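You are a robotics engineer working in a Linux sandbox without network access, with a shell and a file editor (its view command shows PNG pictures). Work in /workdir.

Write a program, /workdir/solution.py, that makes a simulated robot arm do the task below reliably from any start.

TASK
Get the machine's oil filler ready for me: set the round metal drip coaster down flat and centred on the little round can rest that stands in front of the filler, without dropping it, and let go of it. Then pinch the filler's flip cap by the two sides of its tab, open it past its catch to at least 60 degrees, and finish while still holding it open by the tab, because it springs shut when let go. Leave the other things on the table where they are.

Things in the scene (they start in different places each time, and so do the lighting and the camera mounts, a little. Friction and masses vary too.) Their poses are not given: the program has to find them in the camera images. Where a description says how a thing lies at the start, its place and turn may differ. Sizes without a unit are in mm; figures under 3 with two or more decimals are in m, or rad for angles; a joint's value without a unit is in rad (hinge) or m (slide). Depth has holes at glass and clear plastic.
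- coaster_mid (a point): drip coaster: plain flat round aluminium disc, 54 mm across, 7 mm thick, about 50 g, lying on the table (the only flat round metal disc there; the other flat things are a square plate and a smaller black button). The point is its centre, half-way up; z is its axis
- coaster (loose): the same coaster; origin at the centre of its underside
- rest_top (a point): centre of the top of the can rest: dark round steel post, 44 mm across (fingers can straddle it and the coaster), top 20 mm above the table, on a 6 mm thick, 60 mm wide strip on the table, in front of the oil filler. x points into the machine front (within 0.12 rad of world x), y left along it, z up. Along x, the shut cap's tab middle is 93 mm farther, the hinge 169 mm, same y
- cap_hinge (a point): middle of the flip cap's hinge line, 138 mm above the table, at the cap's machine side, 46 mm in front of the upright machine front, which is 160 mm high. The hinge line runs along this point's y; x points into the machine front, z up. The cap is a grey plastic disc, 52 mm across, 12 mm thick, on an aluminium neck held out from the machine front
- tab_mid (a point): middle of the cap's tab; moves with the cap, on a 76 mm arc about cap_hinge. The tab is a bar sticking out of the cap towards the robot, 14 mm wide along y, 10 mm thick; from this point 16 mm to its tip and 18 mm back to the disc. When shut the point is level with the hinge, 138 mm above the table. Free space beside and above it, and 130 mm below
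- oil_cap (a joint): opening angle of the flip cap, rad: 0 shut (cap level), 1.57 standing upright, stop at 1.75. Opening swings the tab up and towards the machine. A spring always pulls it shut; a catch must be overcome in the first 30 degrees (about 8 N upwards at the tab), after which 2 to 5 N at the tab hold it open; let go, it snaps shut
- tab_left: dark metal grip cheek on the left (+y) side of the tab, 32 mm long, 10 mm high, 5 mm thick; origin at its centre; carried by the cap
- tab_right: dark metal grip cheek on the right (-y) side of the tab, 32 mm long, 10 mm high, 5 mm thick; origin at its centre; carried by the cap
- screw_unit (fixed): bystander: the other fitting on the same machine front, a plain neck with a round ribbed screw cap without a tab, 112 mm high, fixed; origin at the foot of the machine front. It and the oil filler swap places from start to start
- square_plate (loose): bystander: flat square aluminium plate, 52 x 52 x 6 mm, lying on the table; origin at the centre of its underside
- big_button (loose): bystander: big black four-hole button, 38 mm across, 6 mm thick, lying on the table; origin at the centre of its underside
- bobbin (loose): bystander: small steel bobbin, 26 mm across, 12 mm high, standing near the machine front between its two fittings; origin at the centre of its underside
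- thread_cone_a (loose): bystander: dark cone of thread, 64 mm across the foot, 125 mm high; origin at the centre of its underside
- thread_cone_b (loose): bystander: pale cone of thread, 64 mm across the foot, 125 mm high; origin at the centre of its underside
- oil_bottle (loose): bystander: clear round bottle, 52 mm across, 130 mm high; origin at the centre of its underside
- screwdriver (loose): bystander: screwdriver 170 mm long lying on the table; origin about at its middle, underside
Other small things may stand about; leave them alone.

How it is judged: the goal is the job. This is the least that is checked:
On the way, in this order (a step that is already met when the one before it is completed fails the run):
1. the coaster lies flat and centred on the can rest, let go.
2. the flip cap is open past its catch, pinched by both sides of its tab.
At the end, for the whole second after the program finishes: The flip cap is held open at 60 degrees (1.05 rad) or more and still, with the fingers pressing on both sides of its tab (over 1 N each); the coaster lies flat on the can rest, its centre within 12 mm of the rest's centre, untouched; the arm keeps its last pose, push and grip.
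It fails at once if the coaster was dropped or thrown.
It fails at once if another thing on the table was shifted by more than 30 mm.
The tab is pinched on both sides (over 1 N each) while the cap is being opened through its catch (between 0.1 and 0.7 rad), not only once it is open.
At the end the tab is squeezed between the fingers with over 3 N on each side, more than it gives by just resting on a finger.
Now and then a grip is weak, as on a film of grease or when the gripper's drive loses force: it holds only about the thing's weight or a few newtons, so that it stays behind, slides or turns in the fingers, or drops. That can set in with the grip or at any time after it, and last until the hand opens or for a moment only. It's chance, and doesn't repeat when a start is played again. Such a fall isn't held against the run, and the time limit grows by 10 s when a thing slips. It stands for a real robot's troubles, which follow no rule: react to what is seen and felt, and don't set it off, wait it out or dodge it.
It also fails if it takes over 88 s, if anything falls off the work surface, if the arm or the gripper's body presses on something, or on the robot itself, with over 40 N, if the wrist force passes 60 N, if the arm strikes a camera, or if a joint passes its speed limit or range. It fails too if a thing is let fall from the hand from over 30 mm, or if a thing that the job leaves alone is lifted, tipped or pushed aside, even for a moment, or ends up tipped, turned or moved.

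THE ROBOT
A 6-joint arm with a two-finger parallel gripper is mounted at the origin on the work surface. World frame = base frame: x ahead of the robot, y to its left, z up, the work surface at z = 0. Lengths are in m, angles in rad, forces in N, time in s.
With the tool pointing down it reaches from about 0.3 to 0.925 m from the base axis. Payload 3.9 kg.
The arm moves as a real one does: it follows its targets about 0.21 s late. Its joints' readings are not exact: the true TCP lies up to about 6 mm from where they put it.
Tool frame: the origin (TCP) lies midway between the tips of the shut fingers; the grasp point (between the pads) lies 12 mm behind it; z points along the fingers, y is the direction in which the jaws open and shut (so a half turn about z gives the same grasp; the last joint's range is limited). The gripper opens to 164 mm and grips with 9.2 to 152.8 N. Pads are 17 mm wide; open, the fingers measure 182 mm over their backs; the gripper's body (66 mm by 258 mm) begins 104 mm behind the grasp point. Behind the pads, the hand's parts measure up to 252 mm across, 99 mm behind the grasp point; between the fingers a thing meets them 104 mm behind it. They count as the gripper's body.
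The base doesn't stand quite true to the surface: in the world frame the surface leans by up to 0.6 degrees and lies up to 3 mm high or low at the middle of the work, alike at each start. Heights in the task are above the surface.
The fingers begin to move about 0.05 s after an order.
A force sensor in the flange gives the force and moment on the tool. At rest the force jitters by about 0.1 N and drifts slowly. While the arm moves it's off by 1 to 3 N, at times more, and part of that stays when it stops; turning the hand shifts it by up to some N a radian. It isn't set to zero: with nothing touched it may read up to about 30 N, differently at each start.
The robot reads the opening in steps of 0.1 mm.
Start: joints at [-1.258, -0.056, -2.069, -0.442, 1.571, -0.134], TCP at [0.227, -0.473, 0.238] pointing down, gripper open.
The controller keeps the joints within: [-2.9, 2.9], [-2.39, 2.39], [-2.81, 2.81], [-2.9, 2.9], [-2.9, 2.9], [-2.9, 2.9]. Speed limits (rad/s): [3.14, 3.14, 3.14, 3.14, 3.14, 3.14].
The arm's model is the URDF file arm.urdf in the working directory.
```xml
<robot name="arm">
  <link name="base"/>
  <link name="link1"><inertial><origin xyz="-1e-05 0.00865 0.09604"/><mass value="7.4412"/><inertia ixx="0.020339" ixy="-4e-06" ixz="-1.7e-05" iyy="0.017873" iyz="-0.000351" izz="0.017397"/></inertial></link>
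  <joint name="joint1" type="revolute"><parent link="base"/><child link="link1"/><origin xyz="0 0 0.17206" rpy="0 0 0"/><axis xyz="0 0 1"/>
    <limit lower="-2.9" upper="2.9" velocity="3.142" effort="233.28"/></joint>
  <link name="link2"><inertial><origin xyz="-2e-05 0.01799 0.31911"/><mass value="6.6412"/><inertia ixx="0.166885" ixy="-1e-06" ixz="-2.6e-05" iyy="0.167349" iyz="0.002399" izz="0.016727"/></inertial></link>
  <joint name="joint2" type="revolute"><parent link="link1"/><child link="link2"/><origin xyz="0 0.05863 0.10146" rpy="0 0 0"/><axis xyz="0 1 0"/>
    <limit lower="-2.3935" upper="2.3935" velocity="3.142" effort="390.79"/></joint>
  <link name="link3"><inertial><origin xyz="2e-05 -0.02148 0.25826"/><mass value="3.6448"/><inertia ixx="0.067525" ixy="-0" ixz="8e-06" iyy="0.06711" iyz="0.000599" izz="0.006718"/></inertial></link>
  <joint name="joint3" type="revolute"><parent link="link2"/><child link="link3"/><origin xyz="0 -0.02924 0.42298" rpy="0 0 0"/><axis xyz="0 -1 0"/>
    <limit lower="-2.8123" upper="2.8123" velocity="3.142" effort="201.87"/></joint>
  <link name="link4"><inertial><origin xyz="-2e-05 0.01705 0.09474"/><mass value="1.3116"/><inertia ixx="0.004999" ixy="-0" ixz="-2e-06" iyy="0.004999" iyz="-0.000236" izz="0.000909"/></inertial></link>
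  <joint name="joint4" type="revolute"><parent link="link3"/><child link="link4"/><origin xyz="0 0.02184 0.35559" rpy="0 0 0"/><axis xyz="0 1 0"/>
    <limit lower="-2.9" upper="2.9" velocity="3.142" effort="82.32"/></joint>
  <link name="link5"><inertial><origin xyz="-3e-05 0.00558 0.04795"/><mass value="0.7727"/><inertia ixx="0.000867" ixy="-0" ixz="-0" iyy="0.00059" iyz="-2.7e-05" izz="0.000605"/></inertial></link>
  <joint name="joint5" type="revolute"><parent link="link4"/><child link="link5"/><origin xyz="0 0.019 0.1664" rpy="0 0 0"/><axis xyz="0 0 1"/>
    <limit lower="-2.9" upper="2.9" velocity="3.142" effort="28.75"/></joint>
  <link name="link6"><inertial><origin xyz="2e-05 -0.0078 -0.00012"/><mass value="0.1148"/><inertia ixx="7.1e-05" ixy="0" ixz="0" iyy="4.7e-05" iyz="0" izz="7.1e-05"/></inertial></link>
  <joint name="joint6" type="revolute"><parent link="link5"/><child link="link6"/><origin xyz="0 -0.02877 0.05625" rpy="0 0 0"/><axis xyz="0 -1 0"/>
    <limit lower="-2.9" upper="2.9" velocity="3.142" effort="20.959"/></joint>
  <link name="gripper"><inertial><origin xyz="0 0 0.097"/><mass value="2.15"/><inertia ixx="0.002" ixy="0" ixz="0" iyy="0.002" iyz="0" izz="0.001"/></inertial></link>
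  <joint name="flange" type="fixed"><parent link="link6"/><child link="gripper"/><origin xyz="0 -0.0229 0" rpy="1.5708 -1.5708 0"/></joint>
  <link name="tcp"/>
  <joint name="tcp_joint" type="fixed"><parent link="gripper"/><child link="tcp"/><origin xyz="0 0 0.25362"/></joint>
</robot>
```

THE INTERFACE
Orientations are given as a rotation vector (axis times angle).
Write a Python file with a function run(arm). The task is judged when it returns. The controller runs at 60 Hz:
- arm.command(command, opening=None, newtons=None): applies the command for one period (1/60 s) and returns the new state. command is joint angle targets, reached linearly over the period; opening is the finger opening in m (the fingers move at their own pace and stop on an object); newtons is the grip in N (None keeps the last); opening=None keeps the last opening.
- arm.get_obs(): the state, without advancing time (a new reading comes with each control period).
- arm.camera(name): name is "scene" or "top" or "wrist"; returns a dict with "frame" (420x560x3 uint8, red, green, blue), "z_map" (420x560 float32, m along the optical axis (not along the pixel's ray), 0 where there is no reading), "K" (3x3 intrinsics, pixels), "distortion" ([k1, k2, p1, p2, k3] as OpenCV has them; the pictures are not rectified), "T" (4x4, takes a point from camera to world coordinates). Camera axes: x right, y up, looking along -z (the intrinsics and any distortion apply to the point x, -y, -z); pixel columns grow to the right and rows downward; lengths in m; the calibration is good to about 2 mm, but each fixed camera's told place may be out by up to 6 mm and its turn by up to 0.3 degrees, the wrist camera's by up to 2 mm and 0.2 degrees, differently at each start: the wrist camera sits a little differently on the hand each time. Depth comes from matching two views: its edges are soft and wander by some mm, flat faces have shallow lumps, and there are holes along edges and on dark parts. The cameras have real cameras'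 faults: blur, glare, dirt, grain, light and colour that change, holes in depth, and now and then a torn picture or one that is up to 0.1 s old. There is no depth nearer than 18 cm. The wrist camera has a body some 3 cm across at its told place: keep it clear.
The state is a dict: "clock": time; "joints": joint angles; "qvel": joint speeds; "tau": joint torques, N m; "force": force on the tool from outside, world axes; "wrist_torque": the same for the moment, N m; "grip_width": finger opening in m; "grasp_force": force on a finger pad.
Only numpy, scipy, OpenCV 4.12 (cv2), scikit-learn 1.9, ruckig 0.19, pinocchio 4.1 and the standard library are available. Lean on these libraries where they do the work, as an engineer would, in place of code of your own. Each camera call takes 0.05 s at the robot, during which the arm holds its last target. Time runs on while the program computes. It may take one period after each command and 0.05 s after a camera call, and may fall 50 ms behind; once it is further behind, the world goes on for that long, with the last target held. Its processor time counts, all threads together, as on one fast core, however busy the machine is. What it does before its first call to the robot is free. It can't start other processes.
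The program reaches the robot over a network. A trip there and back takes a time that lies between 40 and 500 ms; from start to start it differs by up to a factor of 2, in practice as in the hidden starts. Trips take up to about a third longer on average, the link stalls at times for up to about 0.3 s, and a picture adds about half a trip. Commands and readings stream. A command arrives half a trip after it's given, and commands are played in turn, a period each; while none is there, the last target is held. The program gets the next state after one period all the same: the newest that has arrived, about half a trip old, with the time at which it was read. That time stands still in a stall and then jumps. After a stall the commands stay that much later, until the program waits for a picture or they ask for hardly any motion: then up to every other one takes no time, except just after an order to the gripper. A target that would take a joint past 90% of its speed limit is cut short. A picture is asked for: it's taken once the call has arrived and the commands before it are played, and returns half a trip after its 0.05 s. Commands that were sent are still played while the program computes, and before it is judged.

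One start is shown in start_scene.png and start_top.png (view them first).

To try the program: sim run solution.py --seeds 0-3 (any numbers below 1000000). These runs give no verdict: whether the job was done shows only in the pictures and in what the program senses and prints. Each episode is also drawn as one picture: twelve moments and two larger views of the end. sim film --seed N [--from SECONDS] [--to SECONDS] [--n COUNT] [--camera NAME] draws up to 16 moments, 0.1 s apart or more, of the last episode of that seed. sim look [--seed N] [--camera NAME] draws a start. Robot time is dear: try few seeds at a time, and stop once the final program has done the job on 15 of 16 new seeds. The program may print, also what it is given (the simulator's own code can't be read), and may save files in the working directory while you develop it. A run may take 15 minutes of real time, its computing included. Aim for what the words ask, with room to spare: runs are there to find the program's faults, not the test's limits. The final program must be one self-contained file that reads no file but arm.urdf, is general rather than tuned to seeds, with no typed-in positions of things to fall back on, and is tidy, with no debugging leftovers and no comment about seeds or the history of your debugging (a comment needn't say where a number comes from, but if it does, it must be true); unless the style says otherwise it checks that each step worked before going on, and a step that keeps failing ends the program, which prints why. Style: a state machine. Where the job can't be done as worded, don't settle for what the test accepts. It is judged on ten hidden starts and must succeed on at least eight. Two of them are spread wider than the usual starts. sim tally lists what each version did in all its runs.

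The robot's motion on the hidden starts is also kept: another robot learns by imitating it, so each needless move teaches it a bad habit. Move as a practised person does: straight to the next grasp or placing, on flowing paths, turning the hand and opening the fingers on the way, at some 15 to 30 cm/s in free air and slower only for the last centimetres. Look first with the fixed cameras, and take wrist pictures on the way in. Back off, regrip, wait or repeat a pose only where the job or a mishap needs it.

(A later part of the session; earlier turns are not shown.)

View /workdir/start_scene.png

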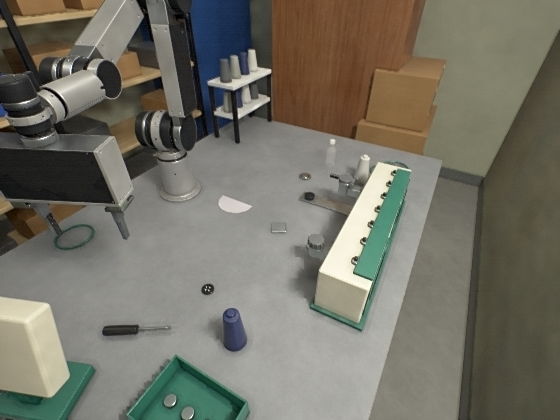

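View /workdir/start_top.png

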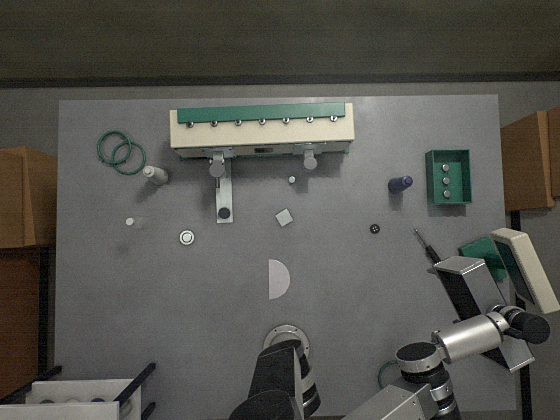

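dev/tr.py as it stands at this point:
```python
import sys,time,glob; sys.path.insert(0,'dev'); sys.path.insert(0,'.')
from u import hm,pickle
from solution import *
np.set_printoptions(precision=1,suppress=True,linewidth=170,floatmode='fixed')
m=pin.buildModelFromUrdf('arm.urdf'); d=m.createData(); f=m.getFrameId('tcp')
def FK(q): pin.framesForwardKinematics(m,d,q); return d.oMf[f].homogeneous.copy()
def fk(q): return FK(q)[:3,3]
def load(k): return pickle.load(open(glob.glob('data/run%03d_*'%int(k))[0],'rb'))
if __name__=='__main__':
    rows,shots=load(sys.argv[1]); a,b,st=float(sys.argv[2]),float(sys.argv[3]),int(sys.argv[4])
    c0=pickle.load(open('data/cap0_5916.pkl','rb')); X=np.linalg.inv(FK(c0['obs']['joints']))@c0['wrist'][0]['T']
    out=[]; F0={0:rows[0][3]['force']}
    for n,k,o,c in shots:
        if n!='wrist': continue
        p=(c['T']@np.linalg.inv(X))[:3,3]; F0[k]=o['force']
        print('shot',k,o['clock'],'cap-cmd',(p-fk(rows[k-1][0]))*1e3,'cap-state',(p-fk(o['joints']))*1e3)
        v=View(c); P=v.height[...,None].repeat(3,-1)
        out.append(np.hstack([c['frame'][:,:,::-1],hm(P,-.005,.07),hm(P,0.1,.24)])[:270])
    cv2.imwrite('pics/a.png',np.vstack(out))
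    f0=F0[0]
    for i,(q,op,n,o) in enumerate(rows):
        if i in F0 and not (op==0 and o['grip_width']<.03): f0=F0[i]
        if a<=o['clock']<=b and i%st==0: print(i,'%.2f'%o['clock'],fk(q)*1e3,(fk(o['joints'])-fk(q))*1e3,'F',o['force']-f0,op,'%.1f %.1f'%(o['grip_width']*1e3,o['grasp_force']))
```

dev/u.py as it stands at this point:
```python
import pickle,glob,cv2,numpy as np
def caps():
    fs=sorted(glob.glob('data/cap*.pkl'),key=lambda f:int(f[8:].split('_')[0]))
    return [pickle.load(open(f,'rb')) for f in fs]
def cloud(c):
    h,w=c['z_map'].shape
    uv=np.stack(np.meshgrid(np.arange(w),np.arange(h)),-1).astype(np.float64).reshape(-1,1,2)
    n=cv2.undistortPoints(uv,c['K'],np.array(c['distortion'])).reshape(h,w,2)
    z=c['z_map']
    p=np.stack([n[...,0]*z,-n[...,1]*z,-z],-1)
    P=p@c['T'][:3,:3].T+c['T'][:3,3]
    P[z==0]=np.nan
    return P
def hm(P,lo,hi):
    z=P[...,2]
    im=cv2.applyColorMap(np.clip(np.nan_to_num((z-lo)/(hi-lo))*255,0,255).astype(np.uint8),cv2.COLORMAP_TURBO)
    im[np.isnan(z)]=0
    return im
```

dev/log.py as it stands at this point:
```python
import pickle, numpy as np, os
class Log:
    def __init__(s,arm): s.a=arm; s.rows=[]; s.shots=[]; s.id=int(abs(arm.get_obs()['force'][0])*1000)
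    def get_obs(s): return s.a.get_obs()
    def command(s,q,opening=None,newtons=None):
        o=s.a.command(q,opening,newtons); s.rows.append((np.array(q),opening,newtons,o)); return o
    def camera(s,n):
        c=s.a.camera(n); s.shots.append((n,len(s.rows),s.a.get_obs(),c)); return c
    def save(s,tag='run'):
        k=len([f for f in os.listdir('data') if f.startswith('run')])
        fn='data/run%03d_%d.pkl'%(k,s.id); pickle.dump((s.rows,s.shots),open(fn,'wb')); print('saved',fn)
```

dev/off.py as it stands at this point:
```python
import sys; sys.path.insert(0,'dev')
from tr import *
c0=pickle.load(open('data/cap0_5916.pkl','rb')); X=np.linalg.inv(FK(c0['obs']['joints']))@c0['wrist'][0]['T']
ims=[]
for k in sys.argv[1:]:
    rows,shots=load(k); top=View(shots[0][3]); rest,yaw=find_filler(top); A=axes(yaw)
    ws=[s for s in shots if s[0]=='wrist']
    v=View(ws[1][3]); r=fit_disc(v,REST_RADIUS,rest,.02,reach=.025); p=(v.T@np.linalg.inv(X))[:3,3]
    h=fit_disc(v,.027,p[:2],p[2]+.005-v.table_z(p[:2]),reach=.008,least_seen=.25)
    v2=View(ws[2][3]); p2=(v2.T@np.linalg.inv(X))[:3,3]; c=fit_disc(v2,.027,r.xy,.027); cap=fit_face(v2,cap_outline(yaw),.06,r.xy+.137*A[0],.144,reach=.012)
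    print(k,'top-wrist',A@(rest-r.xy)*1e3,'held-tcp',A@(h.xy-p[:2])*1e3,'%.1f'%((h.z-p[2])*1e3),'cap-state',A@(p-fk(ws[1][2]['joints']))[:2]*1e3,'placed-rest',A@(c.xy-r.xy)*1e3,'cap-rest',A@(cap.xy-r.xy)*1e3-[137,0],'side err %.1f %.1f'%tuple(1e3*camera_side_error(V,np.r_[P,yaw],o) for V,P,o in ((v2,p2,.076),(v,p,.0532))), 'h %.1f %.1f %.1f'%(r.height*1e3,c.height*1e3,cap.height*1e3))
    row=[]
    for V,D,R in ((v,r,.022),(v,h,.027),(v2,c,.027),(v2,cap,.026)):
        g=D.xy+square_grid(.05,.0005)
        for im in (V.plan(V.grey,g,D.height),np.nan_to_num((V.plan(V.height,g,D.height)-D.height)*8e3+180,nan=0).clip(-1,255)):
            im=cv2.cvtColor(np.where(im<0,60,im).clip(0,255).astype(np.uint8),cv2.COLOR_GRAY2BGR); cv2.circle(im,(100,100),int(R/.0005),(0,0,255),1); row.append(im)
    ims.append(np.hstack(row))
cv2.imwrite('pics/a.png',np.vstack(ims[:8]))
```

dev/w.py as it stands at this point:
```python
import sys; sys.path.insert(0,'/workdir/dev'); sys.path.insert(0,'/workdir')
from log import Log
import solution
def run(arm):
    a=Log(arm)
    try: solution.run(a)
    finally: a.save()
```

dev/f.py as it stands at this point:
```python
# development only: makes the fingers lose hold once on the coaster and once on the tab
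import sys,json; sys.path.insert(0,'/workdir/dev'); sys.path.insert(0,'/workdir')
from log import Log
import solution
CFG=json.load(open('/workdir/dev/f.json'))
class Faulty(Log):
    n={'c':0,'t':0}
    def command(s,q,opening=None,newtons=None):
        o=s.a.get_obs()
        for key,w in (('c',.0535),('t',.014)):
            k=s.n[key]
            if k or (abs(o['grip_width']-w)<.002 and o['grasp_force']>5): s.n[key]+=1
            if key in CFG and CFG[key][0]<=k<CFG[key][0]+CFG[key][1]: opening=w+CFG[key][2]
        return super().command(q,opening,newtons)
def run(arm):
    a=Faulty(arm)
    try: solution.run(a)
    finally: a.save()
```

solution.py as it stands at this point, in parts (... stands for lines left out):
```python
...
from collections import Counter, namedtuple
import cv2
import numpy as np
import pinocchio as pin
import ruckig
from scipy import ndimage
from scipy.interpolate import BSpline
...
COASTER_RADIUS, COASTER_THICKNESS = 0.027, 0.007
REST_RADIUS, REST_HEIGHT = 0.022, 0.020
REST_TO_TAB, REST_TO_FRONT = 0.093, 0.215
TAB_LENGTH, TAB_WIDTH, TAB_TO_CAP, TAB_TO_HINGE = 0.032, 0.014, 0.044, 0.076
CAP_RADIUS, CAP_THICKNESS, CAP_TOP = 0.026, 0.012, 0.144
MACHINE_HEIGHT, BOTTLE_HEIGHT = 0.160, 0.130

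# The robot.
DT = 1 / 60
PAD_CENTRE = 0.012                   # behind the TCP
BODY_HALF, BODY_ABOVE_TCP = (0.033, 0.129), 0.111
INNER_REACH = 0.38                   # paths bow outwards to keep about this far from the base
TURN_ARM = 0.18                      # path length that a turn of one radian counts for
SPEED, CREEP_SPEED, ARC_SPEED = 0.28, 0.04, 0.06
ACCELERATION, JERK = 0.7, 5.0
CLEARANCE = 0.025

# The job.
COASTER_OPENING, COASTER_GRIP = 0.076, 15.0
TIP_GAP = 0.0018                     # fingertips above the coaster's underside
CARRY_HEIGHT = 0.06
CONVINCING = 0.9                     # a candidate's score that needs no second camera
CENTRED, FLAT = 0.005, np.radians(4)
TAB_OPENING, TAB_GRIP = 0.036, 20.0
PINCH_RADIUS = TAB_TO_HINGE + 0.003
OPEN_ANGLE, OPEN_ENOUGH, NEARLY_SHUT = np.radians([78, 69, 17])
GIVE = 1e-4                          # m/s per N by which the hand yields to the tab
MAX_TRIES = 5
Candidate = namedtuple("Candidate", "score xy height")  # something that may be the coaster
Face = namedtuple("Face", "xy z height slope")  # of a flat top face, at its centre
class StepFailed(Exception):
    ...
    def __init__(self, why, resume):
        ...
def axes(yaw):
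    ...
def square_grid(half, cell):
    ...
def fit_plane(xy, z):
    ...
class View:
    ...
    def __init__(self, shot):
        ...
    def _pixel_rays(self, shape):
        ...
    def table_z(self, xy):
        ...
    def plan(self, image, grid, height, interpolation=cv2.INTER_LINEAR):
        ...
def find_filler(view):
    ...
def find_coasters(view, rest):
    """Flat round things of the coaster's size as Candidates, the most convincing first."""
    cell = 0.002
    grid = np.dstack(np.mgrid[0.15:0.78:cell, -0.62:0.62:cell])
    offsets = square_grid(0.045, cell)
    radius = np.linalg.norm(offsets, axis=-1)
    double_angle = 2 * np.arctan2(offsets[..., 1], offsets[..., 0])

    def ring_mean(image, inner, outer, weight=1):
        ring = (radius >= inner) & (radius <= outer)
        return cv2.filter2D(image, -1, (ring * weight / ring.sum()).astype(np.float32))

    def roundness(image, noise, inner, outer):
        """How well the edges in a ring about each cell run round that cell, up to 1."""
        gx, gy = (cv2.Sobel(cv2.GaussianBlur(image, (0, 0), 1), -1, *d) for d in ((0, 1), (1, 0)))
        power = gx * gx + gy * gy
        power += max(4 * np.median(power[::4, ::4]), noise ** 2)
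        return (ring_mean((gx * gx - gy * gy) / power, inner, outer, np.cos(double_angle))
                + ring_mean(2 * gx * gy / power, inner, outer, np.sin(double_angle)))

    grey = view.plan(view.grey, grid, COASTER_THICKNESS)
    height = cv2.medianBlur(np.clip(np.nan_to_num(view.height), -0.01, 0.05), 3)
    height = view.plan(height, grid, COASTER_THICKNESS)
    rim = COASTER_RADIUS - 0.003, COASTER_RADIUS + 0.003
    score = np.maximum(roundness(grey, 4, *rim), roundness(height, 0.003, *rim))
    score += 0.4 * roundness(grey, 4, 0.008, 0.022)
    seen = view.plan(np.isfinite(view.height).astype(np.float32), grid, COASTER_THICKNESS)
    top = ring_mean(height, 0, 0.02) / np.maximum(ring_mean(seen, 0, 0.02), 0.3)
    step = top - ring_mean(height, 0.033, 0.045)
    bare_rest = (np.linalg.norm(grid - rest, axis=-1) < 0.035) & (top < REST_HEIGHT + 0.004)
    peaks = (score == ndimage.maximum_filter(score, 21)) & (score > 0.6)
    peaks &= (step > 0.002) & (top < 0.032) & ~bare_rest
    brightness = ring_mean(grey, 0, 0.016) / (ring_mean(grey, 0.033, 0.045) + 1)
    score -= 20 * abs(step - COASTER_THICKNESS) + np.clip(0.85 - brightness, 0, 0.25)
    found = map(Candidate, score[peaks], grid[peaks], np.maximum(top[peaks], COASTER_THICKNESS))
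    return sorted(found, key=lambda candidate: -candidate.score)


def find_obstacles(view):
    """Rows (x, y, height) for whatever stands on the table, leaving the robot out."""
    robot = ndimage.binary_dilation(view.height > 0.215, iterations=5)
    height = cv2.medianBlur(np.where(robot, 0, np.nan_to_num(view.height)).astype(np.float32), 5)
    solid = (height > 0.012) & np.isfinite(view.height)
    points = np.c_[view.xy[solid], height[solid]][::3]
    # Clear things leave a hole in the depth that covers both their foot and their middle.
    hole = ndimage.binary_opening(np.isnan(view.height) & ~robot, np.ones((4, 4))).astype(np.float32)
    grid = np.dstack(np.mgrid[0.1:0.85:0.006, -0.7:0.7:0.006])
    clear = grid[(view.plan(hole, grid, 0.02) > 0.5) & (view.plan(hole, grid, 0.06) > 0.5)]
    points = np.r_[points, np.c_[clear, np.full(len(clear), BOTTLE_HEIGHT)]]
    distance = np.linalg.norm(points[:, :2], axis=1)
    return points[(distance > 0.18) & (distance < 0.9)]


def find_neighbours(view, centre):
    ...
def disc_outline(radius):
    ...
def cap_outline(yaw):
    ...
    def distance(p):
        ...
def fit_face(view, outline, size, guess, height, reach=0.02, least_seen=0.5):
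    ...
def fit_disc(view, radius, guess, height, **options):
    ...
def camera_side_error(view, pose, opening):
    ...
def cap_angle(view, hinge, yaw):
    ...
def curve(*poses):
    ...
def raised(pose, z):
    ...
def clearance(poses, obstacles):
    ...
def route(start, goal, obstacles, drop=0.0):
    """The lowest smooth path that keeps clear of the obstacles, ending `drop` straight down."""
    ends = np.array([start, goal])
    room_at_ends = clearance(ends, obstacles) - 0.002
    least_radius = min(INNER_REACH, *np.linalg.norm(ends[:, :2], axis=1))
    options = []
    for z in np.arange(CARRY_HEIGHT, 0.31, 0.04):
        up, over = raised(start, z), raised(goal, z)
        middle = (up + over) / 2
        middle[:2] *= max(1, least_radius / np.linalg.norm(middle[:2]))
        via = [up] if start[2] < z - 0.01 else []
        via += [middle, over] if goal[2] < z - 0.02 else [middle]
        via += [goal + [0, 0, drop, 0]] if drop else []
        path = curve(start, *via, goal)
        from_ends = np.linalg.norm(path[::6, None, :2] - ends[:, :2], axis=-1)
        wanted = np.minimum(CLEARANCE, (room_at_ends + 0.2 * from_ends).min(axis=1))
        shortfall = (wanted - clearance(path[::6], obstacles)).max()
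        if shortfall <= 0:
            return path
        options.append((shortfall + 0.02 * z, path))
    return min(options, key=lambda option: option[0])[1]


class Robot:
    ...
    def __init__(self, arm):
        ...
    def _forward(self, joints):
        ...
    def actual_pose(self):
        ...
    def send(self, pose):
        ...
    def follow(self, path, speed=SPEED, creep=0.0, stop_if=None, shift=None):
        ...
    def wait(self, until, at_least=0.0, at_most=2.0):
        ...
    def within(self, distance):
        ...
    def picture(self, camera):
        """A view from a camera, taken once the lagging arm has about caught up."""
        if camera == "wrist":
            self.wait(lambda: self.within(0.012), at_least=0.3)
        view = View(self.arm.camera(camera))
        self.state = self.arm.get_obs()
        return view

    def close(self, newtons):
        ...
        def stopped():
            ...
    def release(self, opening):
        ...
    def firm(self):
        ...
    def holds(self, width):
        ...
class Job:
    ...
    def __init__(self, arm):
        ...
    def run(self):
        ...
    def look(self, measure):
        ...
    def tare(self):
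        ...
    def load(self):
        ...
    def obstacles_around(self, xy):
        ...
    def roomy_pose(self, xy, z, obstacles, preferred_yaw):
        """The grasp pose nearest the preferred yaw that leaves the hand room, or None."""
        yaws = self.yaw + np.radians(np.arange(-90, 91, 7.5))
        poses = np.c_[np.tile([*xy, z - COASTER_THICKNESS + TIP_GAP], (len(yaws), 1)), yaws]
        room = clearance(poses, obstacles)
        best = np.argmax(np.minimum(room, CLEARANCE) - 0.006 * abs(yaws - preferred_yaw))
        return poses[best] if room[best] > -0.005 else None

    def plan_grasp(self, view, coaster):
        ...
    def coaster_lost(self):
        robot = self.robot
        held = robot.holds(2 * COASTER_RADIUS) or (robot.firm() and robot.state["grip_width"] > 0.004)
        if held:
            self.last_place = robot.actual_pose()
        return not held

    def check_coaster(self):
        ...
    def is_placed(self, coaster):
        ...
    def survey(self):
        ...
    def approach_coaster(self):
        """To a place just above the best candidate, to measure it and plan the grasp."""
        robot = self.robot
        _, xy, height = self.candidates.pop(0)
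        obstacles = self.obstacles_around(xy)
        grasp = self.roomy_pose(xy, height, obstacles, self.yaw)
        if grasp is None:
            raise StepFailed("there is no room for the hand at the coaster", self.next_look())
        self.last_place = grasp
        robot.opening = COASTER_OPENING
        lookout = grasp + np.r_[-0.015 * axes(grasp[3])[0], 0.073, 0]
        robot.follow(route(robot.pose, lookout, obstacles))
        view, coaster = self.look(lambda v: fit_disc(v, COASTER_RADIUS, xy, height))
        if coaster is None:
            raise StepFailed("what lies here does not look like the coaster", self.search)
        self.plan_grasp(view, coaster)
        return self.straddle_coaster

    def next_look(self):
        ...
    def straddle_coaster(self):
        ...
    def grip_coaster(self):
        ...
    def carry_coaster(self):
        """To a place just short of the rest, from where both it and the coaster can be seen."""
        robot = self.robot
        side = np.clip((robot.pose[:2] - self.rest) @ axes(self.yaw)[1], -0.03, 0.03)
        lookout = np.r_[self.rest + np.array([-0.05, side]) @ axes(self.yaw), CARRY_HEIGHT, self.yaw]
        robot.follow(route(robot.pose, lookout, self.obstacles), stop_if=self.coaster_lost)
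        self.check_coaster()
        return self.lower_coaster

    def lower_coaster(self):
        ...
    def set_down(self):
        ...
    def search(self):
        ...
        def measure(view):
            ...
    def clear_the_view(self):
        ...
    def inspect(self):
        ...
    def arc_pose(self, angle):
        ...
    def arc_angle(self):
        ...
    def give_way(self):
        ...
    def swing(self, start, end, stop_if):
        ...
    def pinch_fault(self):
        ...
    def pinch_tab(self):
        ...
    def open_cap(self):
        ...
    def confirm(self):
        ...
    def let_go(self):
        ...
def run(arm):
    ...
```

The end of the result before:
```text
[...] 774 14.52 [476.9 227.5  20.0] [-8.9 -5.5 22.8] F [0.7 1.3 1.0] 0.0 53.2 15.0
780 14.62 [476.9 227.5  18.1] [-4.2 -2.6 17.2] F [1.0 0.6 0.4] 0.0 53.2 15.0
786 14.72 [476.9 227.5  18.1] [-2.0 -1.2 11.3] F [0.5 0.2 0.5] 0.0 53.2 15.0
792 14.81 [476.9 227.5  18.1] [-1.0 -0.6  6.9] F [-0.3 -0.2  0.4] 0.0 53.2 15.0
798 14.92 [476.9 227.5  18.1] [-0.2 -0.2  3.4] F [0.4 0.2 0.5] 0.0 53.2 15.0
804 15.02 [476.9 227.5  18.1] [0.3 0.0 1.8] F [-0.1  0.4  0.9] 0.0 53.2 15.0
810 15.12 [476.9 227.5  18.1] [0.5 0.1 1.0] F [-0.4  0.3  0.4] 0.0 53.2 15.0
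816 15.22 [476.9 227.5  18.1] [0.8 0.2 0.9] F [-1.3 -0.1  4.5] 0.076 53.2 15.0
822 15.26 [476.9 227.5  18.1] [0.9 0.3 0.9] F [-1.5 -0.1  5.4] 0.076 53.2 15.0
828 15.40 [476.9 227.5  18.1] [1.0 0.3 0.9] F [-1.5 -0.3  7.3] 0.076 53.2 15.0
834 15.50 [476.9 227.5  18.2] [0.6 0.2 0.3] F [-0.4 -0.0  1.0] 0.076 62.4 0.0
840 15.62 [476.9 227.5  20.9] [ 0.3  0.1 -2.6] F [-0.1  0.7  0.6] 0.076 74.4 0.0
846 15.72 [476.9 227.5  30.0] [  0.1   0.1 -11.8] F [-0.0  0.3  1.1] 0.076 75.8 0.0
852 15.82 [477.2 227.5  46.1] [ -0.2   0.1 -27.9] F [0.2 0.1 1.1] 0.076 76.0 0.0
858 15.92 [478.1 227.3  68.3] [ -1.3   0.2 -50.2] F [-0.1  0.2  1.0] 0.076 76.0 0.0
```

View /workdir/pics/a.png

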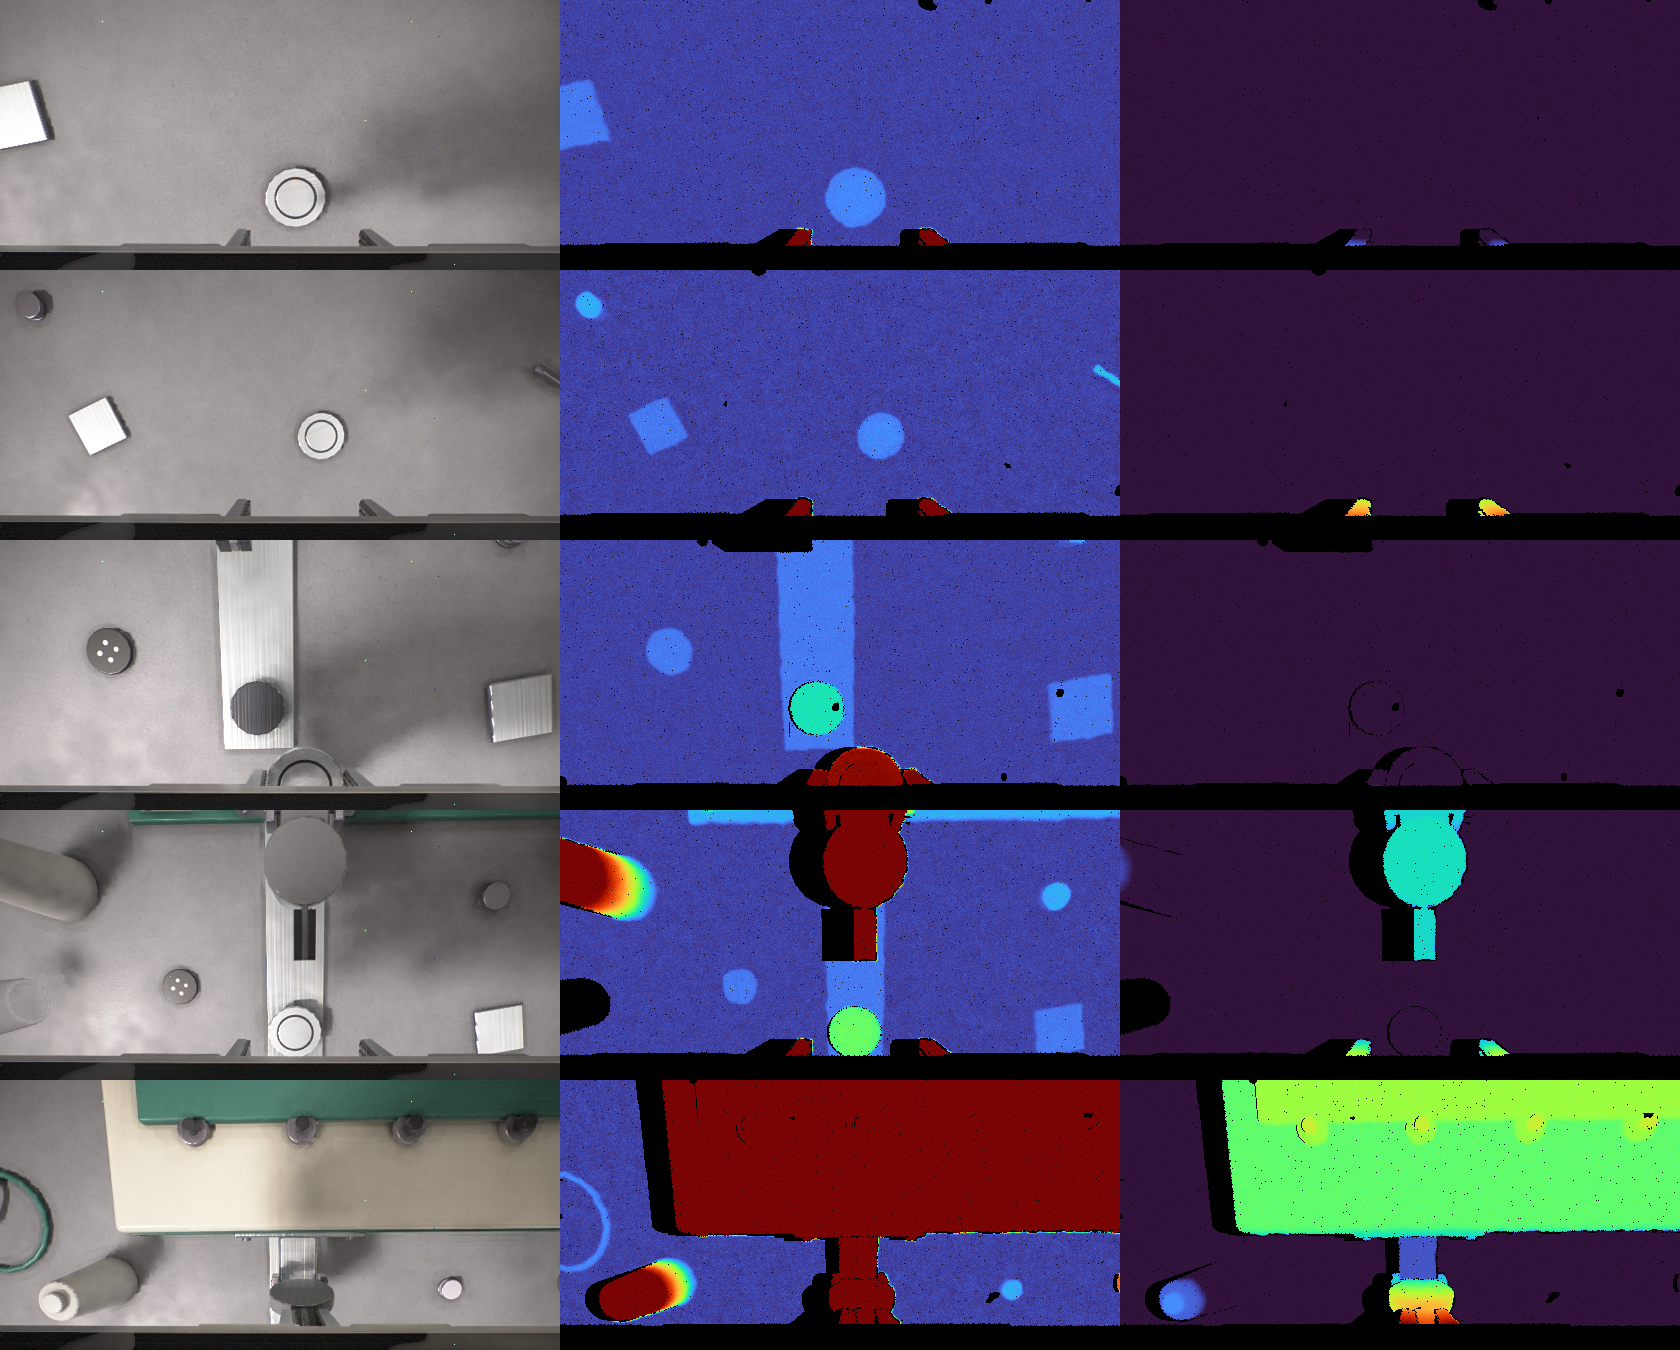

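```bash
cd /workdir; sed -i "s/ws=\[s for s in shots if s\[0\]=='wrist'\]/ws=[s for s in shots if s[0]=='wrist'][-4:]/" dev/off.py; python dev/off.py 6 7; python dev/tr.py 6 4 8 6 | cut -c1-130;  python dev/tr.py 6 18.5 22 6 | cut -c1-130
```

```text
6 top-wrist [ 0.2 -3.0] held-tcp [-1.0 -0.1] 5.5 cap-state [-0.1 -1.4] placed-rest [1.9 1.6] cap-rest [-1.6  1.9] side err -0.2 0.1 h 19.9 27.6 145.0
7 top-wrist [ 0.3 -8.5] held-tcp [-0.5 -0.0] 5.1 cap-state [-0.0 -1.0] placed-rest [1.0 1.5] cap-rest [-1.1  2.0] side err 0.1 -0.0 h 19.9 27.5 144.9
shot 129 2.8667 cap-cmd [-0.6 -1.5  1.1] cap-state [-0.5 -1.1  0.8]
shot 441 8.4667 cap-cmd [ 0.2  1.2 -1.0] cap-state [ 0.2  0.7 -0.6]
shot 720 13.6 cap-cmd [-0.3 -1.9 -0.1] cap-state [-0.2 -1.4 -0.0]
shot 909 17.1 cap-cmd [-0.9  0.4 -2.7] cap-state [-0.4  0.3 -1.6]
shot 1323 24.3167 cap-cmd [-1.4  0.9 -0.4] cap-state [-0.6  0.1 -0.2]
198 4.10 [ 374.5 -241.5    1.3] [ 0.0 -0.3 19.3] F [0.5 1.3 0.2] 0.076 76.0 0.0
204 4.20 [ 374.5 -241.5    1.3] [ 0.2 -0.3 13.3] F [0.4 1.0 0.1] 0.076 76.0 0.0
210 4.30 [ 374.5 -241.5    1.3] [ 0.2 -0.2  8.4] F [0.0 1.2 0.5] 0.076 76.0 0.0
216 4.40 [ 374.5 -241.5    1.3] [ 0.1 -0.1  4.5] F [1.3 1.2 0.4] 0.0 76.0 0.0
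222 4.49 [ 374.5 -241.5    1.3] [ 0.0 -0.1  2.2] F [0.5 1.8 0.4] 0.0 76.0 0.0
228 4.60 [ 374.5 -241.5    1.3] [ 0.0 -0.0  1.0] F [0.8 1.0 0.4] 0.0 74.3 0.0
234 4.70 [ 374.5 -241.5    1.3] [ 0.1 -0.1  0.5] F [0.8 0.9 0.6] 0.0 62.2 0.0
240 4.80 [ 374.5 -241.5    1.3] [ 0.1 -0.1  0.3] F [0.6 1.4 1.9] 0.0 53.2 15.0
246 4.90 [ 374.5 -241.5    2.1] [ 0.2 -0.2 -0.5] F [0.3 1.8 3.8] 0.057499999999999996 53.2 15.0
252 4.99 [ 374.5 -241.1    7.8] [ 0.2 -0.5 -6.2] F [-0.0  1.9  5.0] 0.057499999999999996 53.2 15.0
258 5.10 [ 374.9 -238.2   19.9] [ -0.2  -3.5 -18.4] F [ 0.9  1.5 -0.3] 0.057499999999999996 54.8 0.0
264 5.20 [ 376.1 -227.3   36.0] [ -1.7 -14.1 -34.5] F [ 0.7  1.1 -0.1] 0.057499999999999996 57.1 0.0
270 5.30 [ 378.6 -205.7   49.3] [ -5.0 -34.8 -45.4] F [ 1.1  0.8 -2.1] 0.057499999999999996 57.5 0.0
276 5.40 [ 381.6 -179.0   56.5] [ -7.9 -59.6 -45.5] F [ 0.7  0.4 -2.3] 0.0 57.5 0.0
282 5.49 [ 384.7 -151.6   59.5] [-10.1 -82.1 -38.0] F [-0.1 -0.3 -1.6] 0.0 57.5 0.0
288 5.60 [ 387.9 -123.9   60.0] [-10.0 -96.9 -24.0] F [ 1.6 -0.9 -0.1] 0.0 55.8 0.0
294 5.69 [391.0 -96.3  60.0] [ -10.6 -106.7  -14.1] F [ 0.6 -0.5  0.6] 0.0 44.8 0.0
300 5.80 [394.0 -70.5  60.0] [ -10.3 -106.6   -6.4] F [ 0.4 -0.4  1.2] 0.0 29.1 0.0
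306 5.90 [396.2 -50.7  60.0] [  -9.5 -100.4   -2.7] F [0.2 0.1 0.9] 0.0 14.3 0.0
312 6.00 [397.7 -37.8  60.0] [ -7.9 -86.4  -1.1] F [ 0.7  0.3 -0.1] 0.0 2.4 0.0
318 6.10 [398.4 -31.8  60.0] [ -5.7 -66.2  -0.4] F [-0.0  1.5 -0.1] 0.0 0.4 0.0
324 6.20 [398.5 -30.8  60.0] [ -3.4 -43.9  -0.1] F [ 0.2  1.2 -0.2] 0.0 0.4 0.0
330 6.30 [398.5 -30.8  60.0] [ -1.7 -25.6  -0.0] F [-0.2  1.8 -0.4] 0.076 0.4 0.0
336 6.40 [398.5 -30.8  60.0] [ -0.7 -13.1   0.0] F [ 0.4  2.1 -0.7] 0.076 0.4 0.0
342 6.49 [398.5 -30.8  60.0] [-0.3 -6.6  0.0] F [ 1.1  1.2 -0.4] 0.076 1.5 0.0
348 6.60 [398.4 -31.0  60.1] [-0.0 -2.6 -0.1] F [ 0.6  0.8 -0.6] 0.076 14.2 0.0
354 6.69 [397.5 -33.9  62.0] [ 1.0  1.7 -2.0] F [ 0.7  0.3 -0.1] 0.076 27.6 0.0
360 6.80 [394.7 -42.1  67.4] [ 3.8 10.7 -7.4] F [ 0.5  0.1 -0.2] 0.076 43.7 0.0
366 6.89 [390.0 -56.0  76.4] [  8.5  24.7 -16.3] F [ 0.7  0.3 -0.3] 0.076 57.3 0.0
372 7.00 [383.4 -75.3  88.9] [ 14.3  43.1 -28.0] F [ 1.2  1.6 -0.9] 0.076 72.3 0.0
378 7.08 [375.9 -97.5 103.4] [ 20.0  61.9 -40.5] F [ 0.3  1.8 -1.5] 0.076 75.4 0.0
384 7.20 [ 368.2 -119.9  118.0] [ 24.2  74.1 -48.6] F [ 0.2  2.9 -0.8] 0.076 75.9 0.0
390 7.30 [ 360.6 -142.4  132.6] [ 27.5  82.5 -54.2] F [ 0.7  2.1 -0.8] 0.076 76.0 0.0
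396 7.40 [ 353.3 -163.9  146.6] [ 29.3  85.8 -56.5] F [ 1.0  0.4 -0.3] 0.076 76.0 0.0
402 7.50 [ 347.4 -181.1  157.7] [ 28.8  82.5 -54.6] F [ 2.2  1.4 -0.4] 0.076 76.0 0.0
408 7.60 [ 343.5 -192.7  165.3] [ 25.8  72.5 -48.2] F [ 0.7  1.3 -0.9] 0.076 76.0 0.0
414 7.70 [ 341.5 -198.7  169.1] [ 20.7  57.0 -38.2] F [ 0.9  0.3 -0.5] 0.076 76.0 0.0
420 7.80 [ 341.0 -200.0  170.0] [ 14.4  38.9 -26.3] F [0.6 0.7 0.7] 0.076 76.0 0.0
426 7.90 [ 341.0 -200.0  170.0] [  8.7  23.3 -15.9] F [1.0 0.7 0.4] 0.076 76.0 0.0
432 7.99 [ 341.0 -200.0  170.0] [ 4.8 13.1 -9.1] F [ 0.9  0.4 -0.0] 0.076 76.0 0.0
shot 129 2.8667 cap-cmd [-0.6 -1.5  1.1] cap-state [-0.5 -1.1  0.8]
shot 441 8.4667 cap-cmd [ 0.2  1.2 -1.0] cap-state [ 0.2  0.7 -0.6]
shot 720 13.6 cap-cmd [-0.3 -1.9 -0.1] cap-state [-0.2 -1.4 -0.0]
shot 909 17.1 cap-cmd [-0.9  0.4 -2.7] cap-state [-0.4  0.3 -1.6]
shot 1323 24.3167 cap-cmd [-1.4  0.9 -0.4] cap-state [-0.6  0.1 -0.2]
996 18.57 [564.2 223.6 124.8] [-0.8  0.0  0.4] F [0.2 0.4 0.6] 0.0 36.0 0.0
1002 18.67 [564.2 223.6 124.8] [-0.4  0.0  0.2] F [-0.3  0.2  0.5] 0.0 28.9 0.0
1008 18.76 [564.2 223.6 124.8] [-0.2  0.0  0.1] F [-0.2 -0.1  0.6] 0.0 16.2 0.0
1014 18.87 [564.2 223.6 124.9] [-0.1 -0.2 -0.1] F [-5.4 -1.7  3.5] 0.0 13.9 20.0
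1020 18.97 [564.2 223.6 127.5] [-0.1 -0.2 -2.7] F [-5.6 -1.4  3.9] 0.0 13.9 20.0
1026 19.06 [564.6 223.6 133.2] [-0.5 -0.1 -8.4] F [-5.9 -1.4  4.1] 0.017 13.9 20.0
1032 19.17 [565.4 223.5 139.2] [ -1.3  -0.1 -14.4] F [-5.7 -1.7  4.1] 0.017 13.9 20.0
1038 19.26 [566.6 223.4 145.1] [ -2.6  -0.1 -19.9] F [ 3.4 -0.8 -6.2] 0.017 13.9 20.0
1044 19.37 [568.3 223.4 150.6] [ -3.9   0.1 -21.8] F [ 0.8  0.6 -0.1] 0.017 16.4 0.0
1050 19.46 [569.2 223.3 153.1] [ -4.2   0.3 -19.6] F [ 0.5  0.0 -0.4] 0.017 17.0 0.0
1056 19.57 [569.3 223.3 153.2] [ -3.3   0.2 -13.7] F [0.4 0.5 0.2] 0.017 17.0 0.0
1062 19.67 [568.7 223.3 151.6] [-1.5  0.1 -6.6] F [ 0.4  0.8 -0.2] 0.0 17.0 0.0
1068 19.77 [567.7 223.4 148.6] [0.7 0.0 0.6] F [0.5 0.8 0.2] 0.0 17.0 0.0
1074 19.86 [567.5 223.4 148.0] [ 1.4 -0.0  3.3] F [0.0 0.2 0.4] 0.0 17.0 0.0
1080 19.96 [567.5 223.4 148.0] [ 1.4 -0.1  3.8] F [-0.1 -0.1 -0.6] 0.036 8.9 0.0
1086 20.07 [567.5 223.4 148.0] [ 1.6 -0.0  3.7] F [-0.1  0.3  0.3] 0.036 1.0 0.0
1092 20.17 [567.5 223.4 148.0] [ 1.1 -0.1  2.4] F [0.2 0.3 0.2] 0.036 2.9 0.0
1098 20.27 [567.5 223.4 148.0] [ 0.6 -0.3  1.3] F [0.1 0.0 0.4] 0.036 15.4 0.0
1104 20.37 [567.4 223.4 147.9] [ 0.5 -0.3  0.7] F [-0.0  0.2  0.3] 0.036 30.0 0.0
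1110 20.47 [565.9 223.5 145.9] [ 1.9 -0.5  2.4] F [0.2 0.3 0.5] 0.036 35.3 0.0
1116 20.57 [564.8 223.6 139.7] [ 2.9 -0.5  8.4] F [0.5 0.1 0.8] 0.036 35.9 0.0
1122 20.66 [564.4 223.6 134.1] [ 3.2 -0.5 13.9] F [ 0.3 -0.1  0.8] 0.036 35.9 0.0
1128 20.77 [564.3 223.6 130.1] [ 2.7 -0.3 17.1] F [ 0.6 -0.0  1.1] 0.036 36.0 0.0
1134 20.87 [564.2 223.6 126.3] [ 1.8 -0.1 17.8] F [0.6 0.3 1.4] 0.036 36.0 0.0
1140 20.97 [564.2 223.6 124.8] [ 0.9 -0.1 14.6] F [0.1 0.2 0.9] 0.036 36.0 0.0
1146 21.07 [564.2 223.6 124.8] [ 0.4 -0.0 10.0] F [0.8 0.4 1.1] 0.036 36.0 0.0
1152 21.16 [564.2 223.6 124.8] [ 0.2 -0.0  6.2] F [0.7 0.1 0.9] 0.036 36.0 0.0
1158 21.27 [564.2 223.6 124.8] [ 0.0 -0.0  2.8] F [0.8 0.5 1.0] 0.0 36.0 0.0
1164 21.36 [564.2 223.6 124.8] [-0.0 -0.0  1.4] F [0.8 0.6 0.9] 0.0 36.0 0.0
1170 21.47 [564.2 223.6 124.8] [0.0 0.0 0.6] F [0.6 0.6 0.7] 0.0 34.9 0.0
1176 21.57 [564.2 223.6 124.8] [0.0 0.0 0.3] F [0.8 0.4 0.9] 0.0 23.4 0.0
1182 21.67 [564.2 223.6 124.8] [ 0.0 -0.2  0.2] F [-1.2 -1.6  3.4] 0.0 13.9 19.9
1188 21.76 [564.2 223.6 125.3] [ 0.0 -0.1 -0.3] F [-1.5 -1.9  3.1] 0.0 13.9 20.0
1194 21.86 [564.3 223.6 129.3] [-0.1 -0.1 -4.3] F [-2.1 -2.3  4.3] 0.0 13.9 20.0
1200 21.97 [564.9 223.5 135.2] [ -0.6  -0.0 -10.3] F [-2.7 -2.5  4.8] 0.0 13.9 20.0
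```

```bash
cd /workdir; python - <<'E'
s=open('solution.py').read()
def rep(a,b):
    global s
    assert s.count(a)==1,a
    s=s.replace(a,b)
rep("at_least=0.3)","at_least=0.4)")
rep('''        robot = self.robot
        held = robot.holds(2 * COASTER_RADIUS) or (robot.firm() and robot.state["grip_width"] > 0.004)
        if held:
            self.last_place = robot.actual_pose()
''','''        state = self.robot.state
        held = state["grasp_force"] > 0.05 and state["grip_width"] > 0.004
        if held:
            self.last_place = self.robot.actual_pose()
''')
rep('''        robot.follow(route(robot.pose, lookout, self.obstacles), stop_if=self.coaster_lost)
        self.check_coaster()
        return self.lower_coaster
''','''        arrived = robot.follow(route(robot.pose, lookout, self.obstacles), stop_if=self.coaster_lost)
        self.check_coaster()
        return self.lower_coaster if arrived else self.carry_coaster
''')
rep('''        yaws = self.yaw + np.radians(np.arange(-90, 91, 7.5))
''','''        yaws = self.yaw + np.radians(np.arange(-150, 151, 7.5))
        yaws = yaws[abs(yaws - np.arctan2(xy[1], xy[0])) < MAX_TWIST]
''')
rep('''TURN_ARM =''','''MAX_TWIST = np.radians(95)           # of the hand on the arm; keeps its camera off the forearm
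TURN_ARM =''')
rep('''    peaks &= (step > 0.002) & (top < 0.032) & ~bare_rest
''','''    distance = np.linalg.norm(grid, axis=-1)
    peaks &= (step > 0.002) & (top < 0.032) & ~bare_rest & (distance > REACH[0]) & (distance < REACH[1])
''')
rep('''INNER_REACH = 0.38 ''','''REACH = 0.28, 0.9                    # from the base axis
INNER_REACH = 0.38 ''')
rep("(distance < 0.9)]","(distance < REACH[1])]")
s=s.replace("INNER_REACH = 0.38 ","EASY_REACH = 0.38  ").replace("INNER_REACH","EASY_REACH")
open('solution.py','w').write(s)
E
cat > dev/holes.py <<'E'
import sys,glob; sys.path.insert(0,'dev')
from tr import *
from u import caps
S=[c['top'][j] for c in caps() for j in (0,1)]+[pickle.load(open(f,'rb'))[1][0][3] for f in sorted(glob.glob('data/run*'))]
for c in S[int(sys.argv[1]):]:
    view=View(c); robot = ndimage.binary_dilation(view.height > 0.215, iterations=5)
    hole = ndimage.binary_opening(np.isnan(view.height) & ~robot, np.ones((4, 4))).astype(np.float32)
    grid = np.dstack(np.mgrid[0.1:0.85:0.006, -0.7:0.7:0.006])
    m=(view.plan(hole, grid, 0.02) > 0.5) & (view.plan(hole, grid, 0.06) > 0.5)
    l,n=ndimage.label(m); print([(int((l==i).sum()),(grid[l==i].mean(0)*1e3).round().tolist()) for i in range(1,n+1)],len(find_obstacles(view)))
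E
python dev/holes.py 0
```

```text
[(68, [592.0, 568.0])] 4986
[(67, [592.0, 568.0])] 4993
[(57, [448.0, 477.0])] 4656
[(57, [448.0, 477.0])] 4633
[(59, [506.0, 479.0])] 4664
[(59, [506.0, 479.0])] 4669
[(58, [497.0, 516.0])] 4714
[(58, [497.0, 516.0])] 4746
[(65, [472.0, 540.0])] 4722
[(65, [472.0, 540.0])] 4662
[(62, [524.0, 511.0])] 4813
[(62, [524.0, 511.0])] 4791
[(65, [489.0, 499.0])] 4861
[(65, [489.0, 499.0])] 4857
[(61, [465.0, 527.0])] 4867
[(61, [465.0, 527.0])] 4859
[(68, [592.0, 568.0])] 4986
[(68, [592.0, 568.0])] 4986
[(57, [448.0, 477.0])] 4656
[(59, [506.0, 479.0])] 4664
[(58, [497.0, 516.0])] 4714
[(65, [472.0, 540.0])] 4722
[(62, [524.0, 511.0])] 4813
[(65, [489.0, 499.0])] 4861
```

```bash
cd /workdir; python - <<'E'
s=open('solution.py').read()
a='''    clear = grid[(view.plan(hole, grid, 0.02) > 0.5) & (view.plan(hole, grid, 0.06) > 0.5)]
'''
assert a in s
s=s.replace(a,'''    clear = (view.plan(hole, grid, 0.02) > 0.5) & (view.plan(hole, grid, 0.06) > 0.5)
    clear = grid[ndimage.binary_opening(clear, np.ones((3, 3)))]
''')
open('solution.py','w').write(s)
E
cat > dev/f2.py <<'E'
# development only: the fingers lose the coaster while it is lowered to the rest
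import sys,json; sys.path.insert(0,'/workdir/dev'); sys.path.insert(0,'/workdir')
from log import Log
import solution
N=json.load(open('/workdir/dev/f.json'))
class Faulty(Log):
    def command(s,q,opening=None,newtons=None):
        w=[x[1] for x in s.shots if x[0]=='wrist']
        if len(w)==2 and N<=len(s.rows)-w[1]<N+14: opening=.062
        return super().command(q,opening,newtons)
def run(arm):
    a=Faulty(arm)
    try: solution.run(a)
    finally: a.save()
E
echo 24 > dev/f.json; sim run dev/f2.py --seeds 7-7; python dev/tr.py 8 0 0 6
```

View /workdir/pics/a.png

```text
seed 7: ran (25.43 s, 0.43 s of it while the program computed)
  peaks (forces smoothed over 0.04 s; joint_speed as a share of its limit): {'wrist_N': 22.43, 'joint_speed': 0.37}
  printed:
    In lower_coaster: the coaster has slipped out of the fingers; going on with search.
    The coaster lies on the rest, 2.1 mm off centre.
    Done: holding the cap open at 77 degrees.
    saved data/run008_3156.pkl
seed 7 drawn, picture: /workdir/pics/film_17_7.png
1 run
shot 163 3.6333 cap-cmd [-0.4 -0.4  0.1] cap-state [-0.3 -0.3  0.1]
shot 361 7.425 cap-cmd [ 0.3  0.6 -0.1] cap-state [ 0.2  0.4 -0.1]
shot 551 11.0333 cap-cmd [ 0.4  0.0 -0.6] cap-state [ 0.3  0.0 -0.4]
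shot 768 15.2167 cap-cmd [-0.5  0.2 -0.5] cap-state [-0.3  0.1 -0.3]
shot 990 19.3417 cap-cmd [-0.4 -0.1 -0.9] cap-state [-0.2 -0.1 -0.6]
shot 1241 23.9583 cap-cmd [-1.0  0.1 -1.0] cap-state [-0.2  0.0 -0.1]
```

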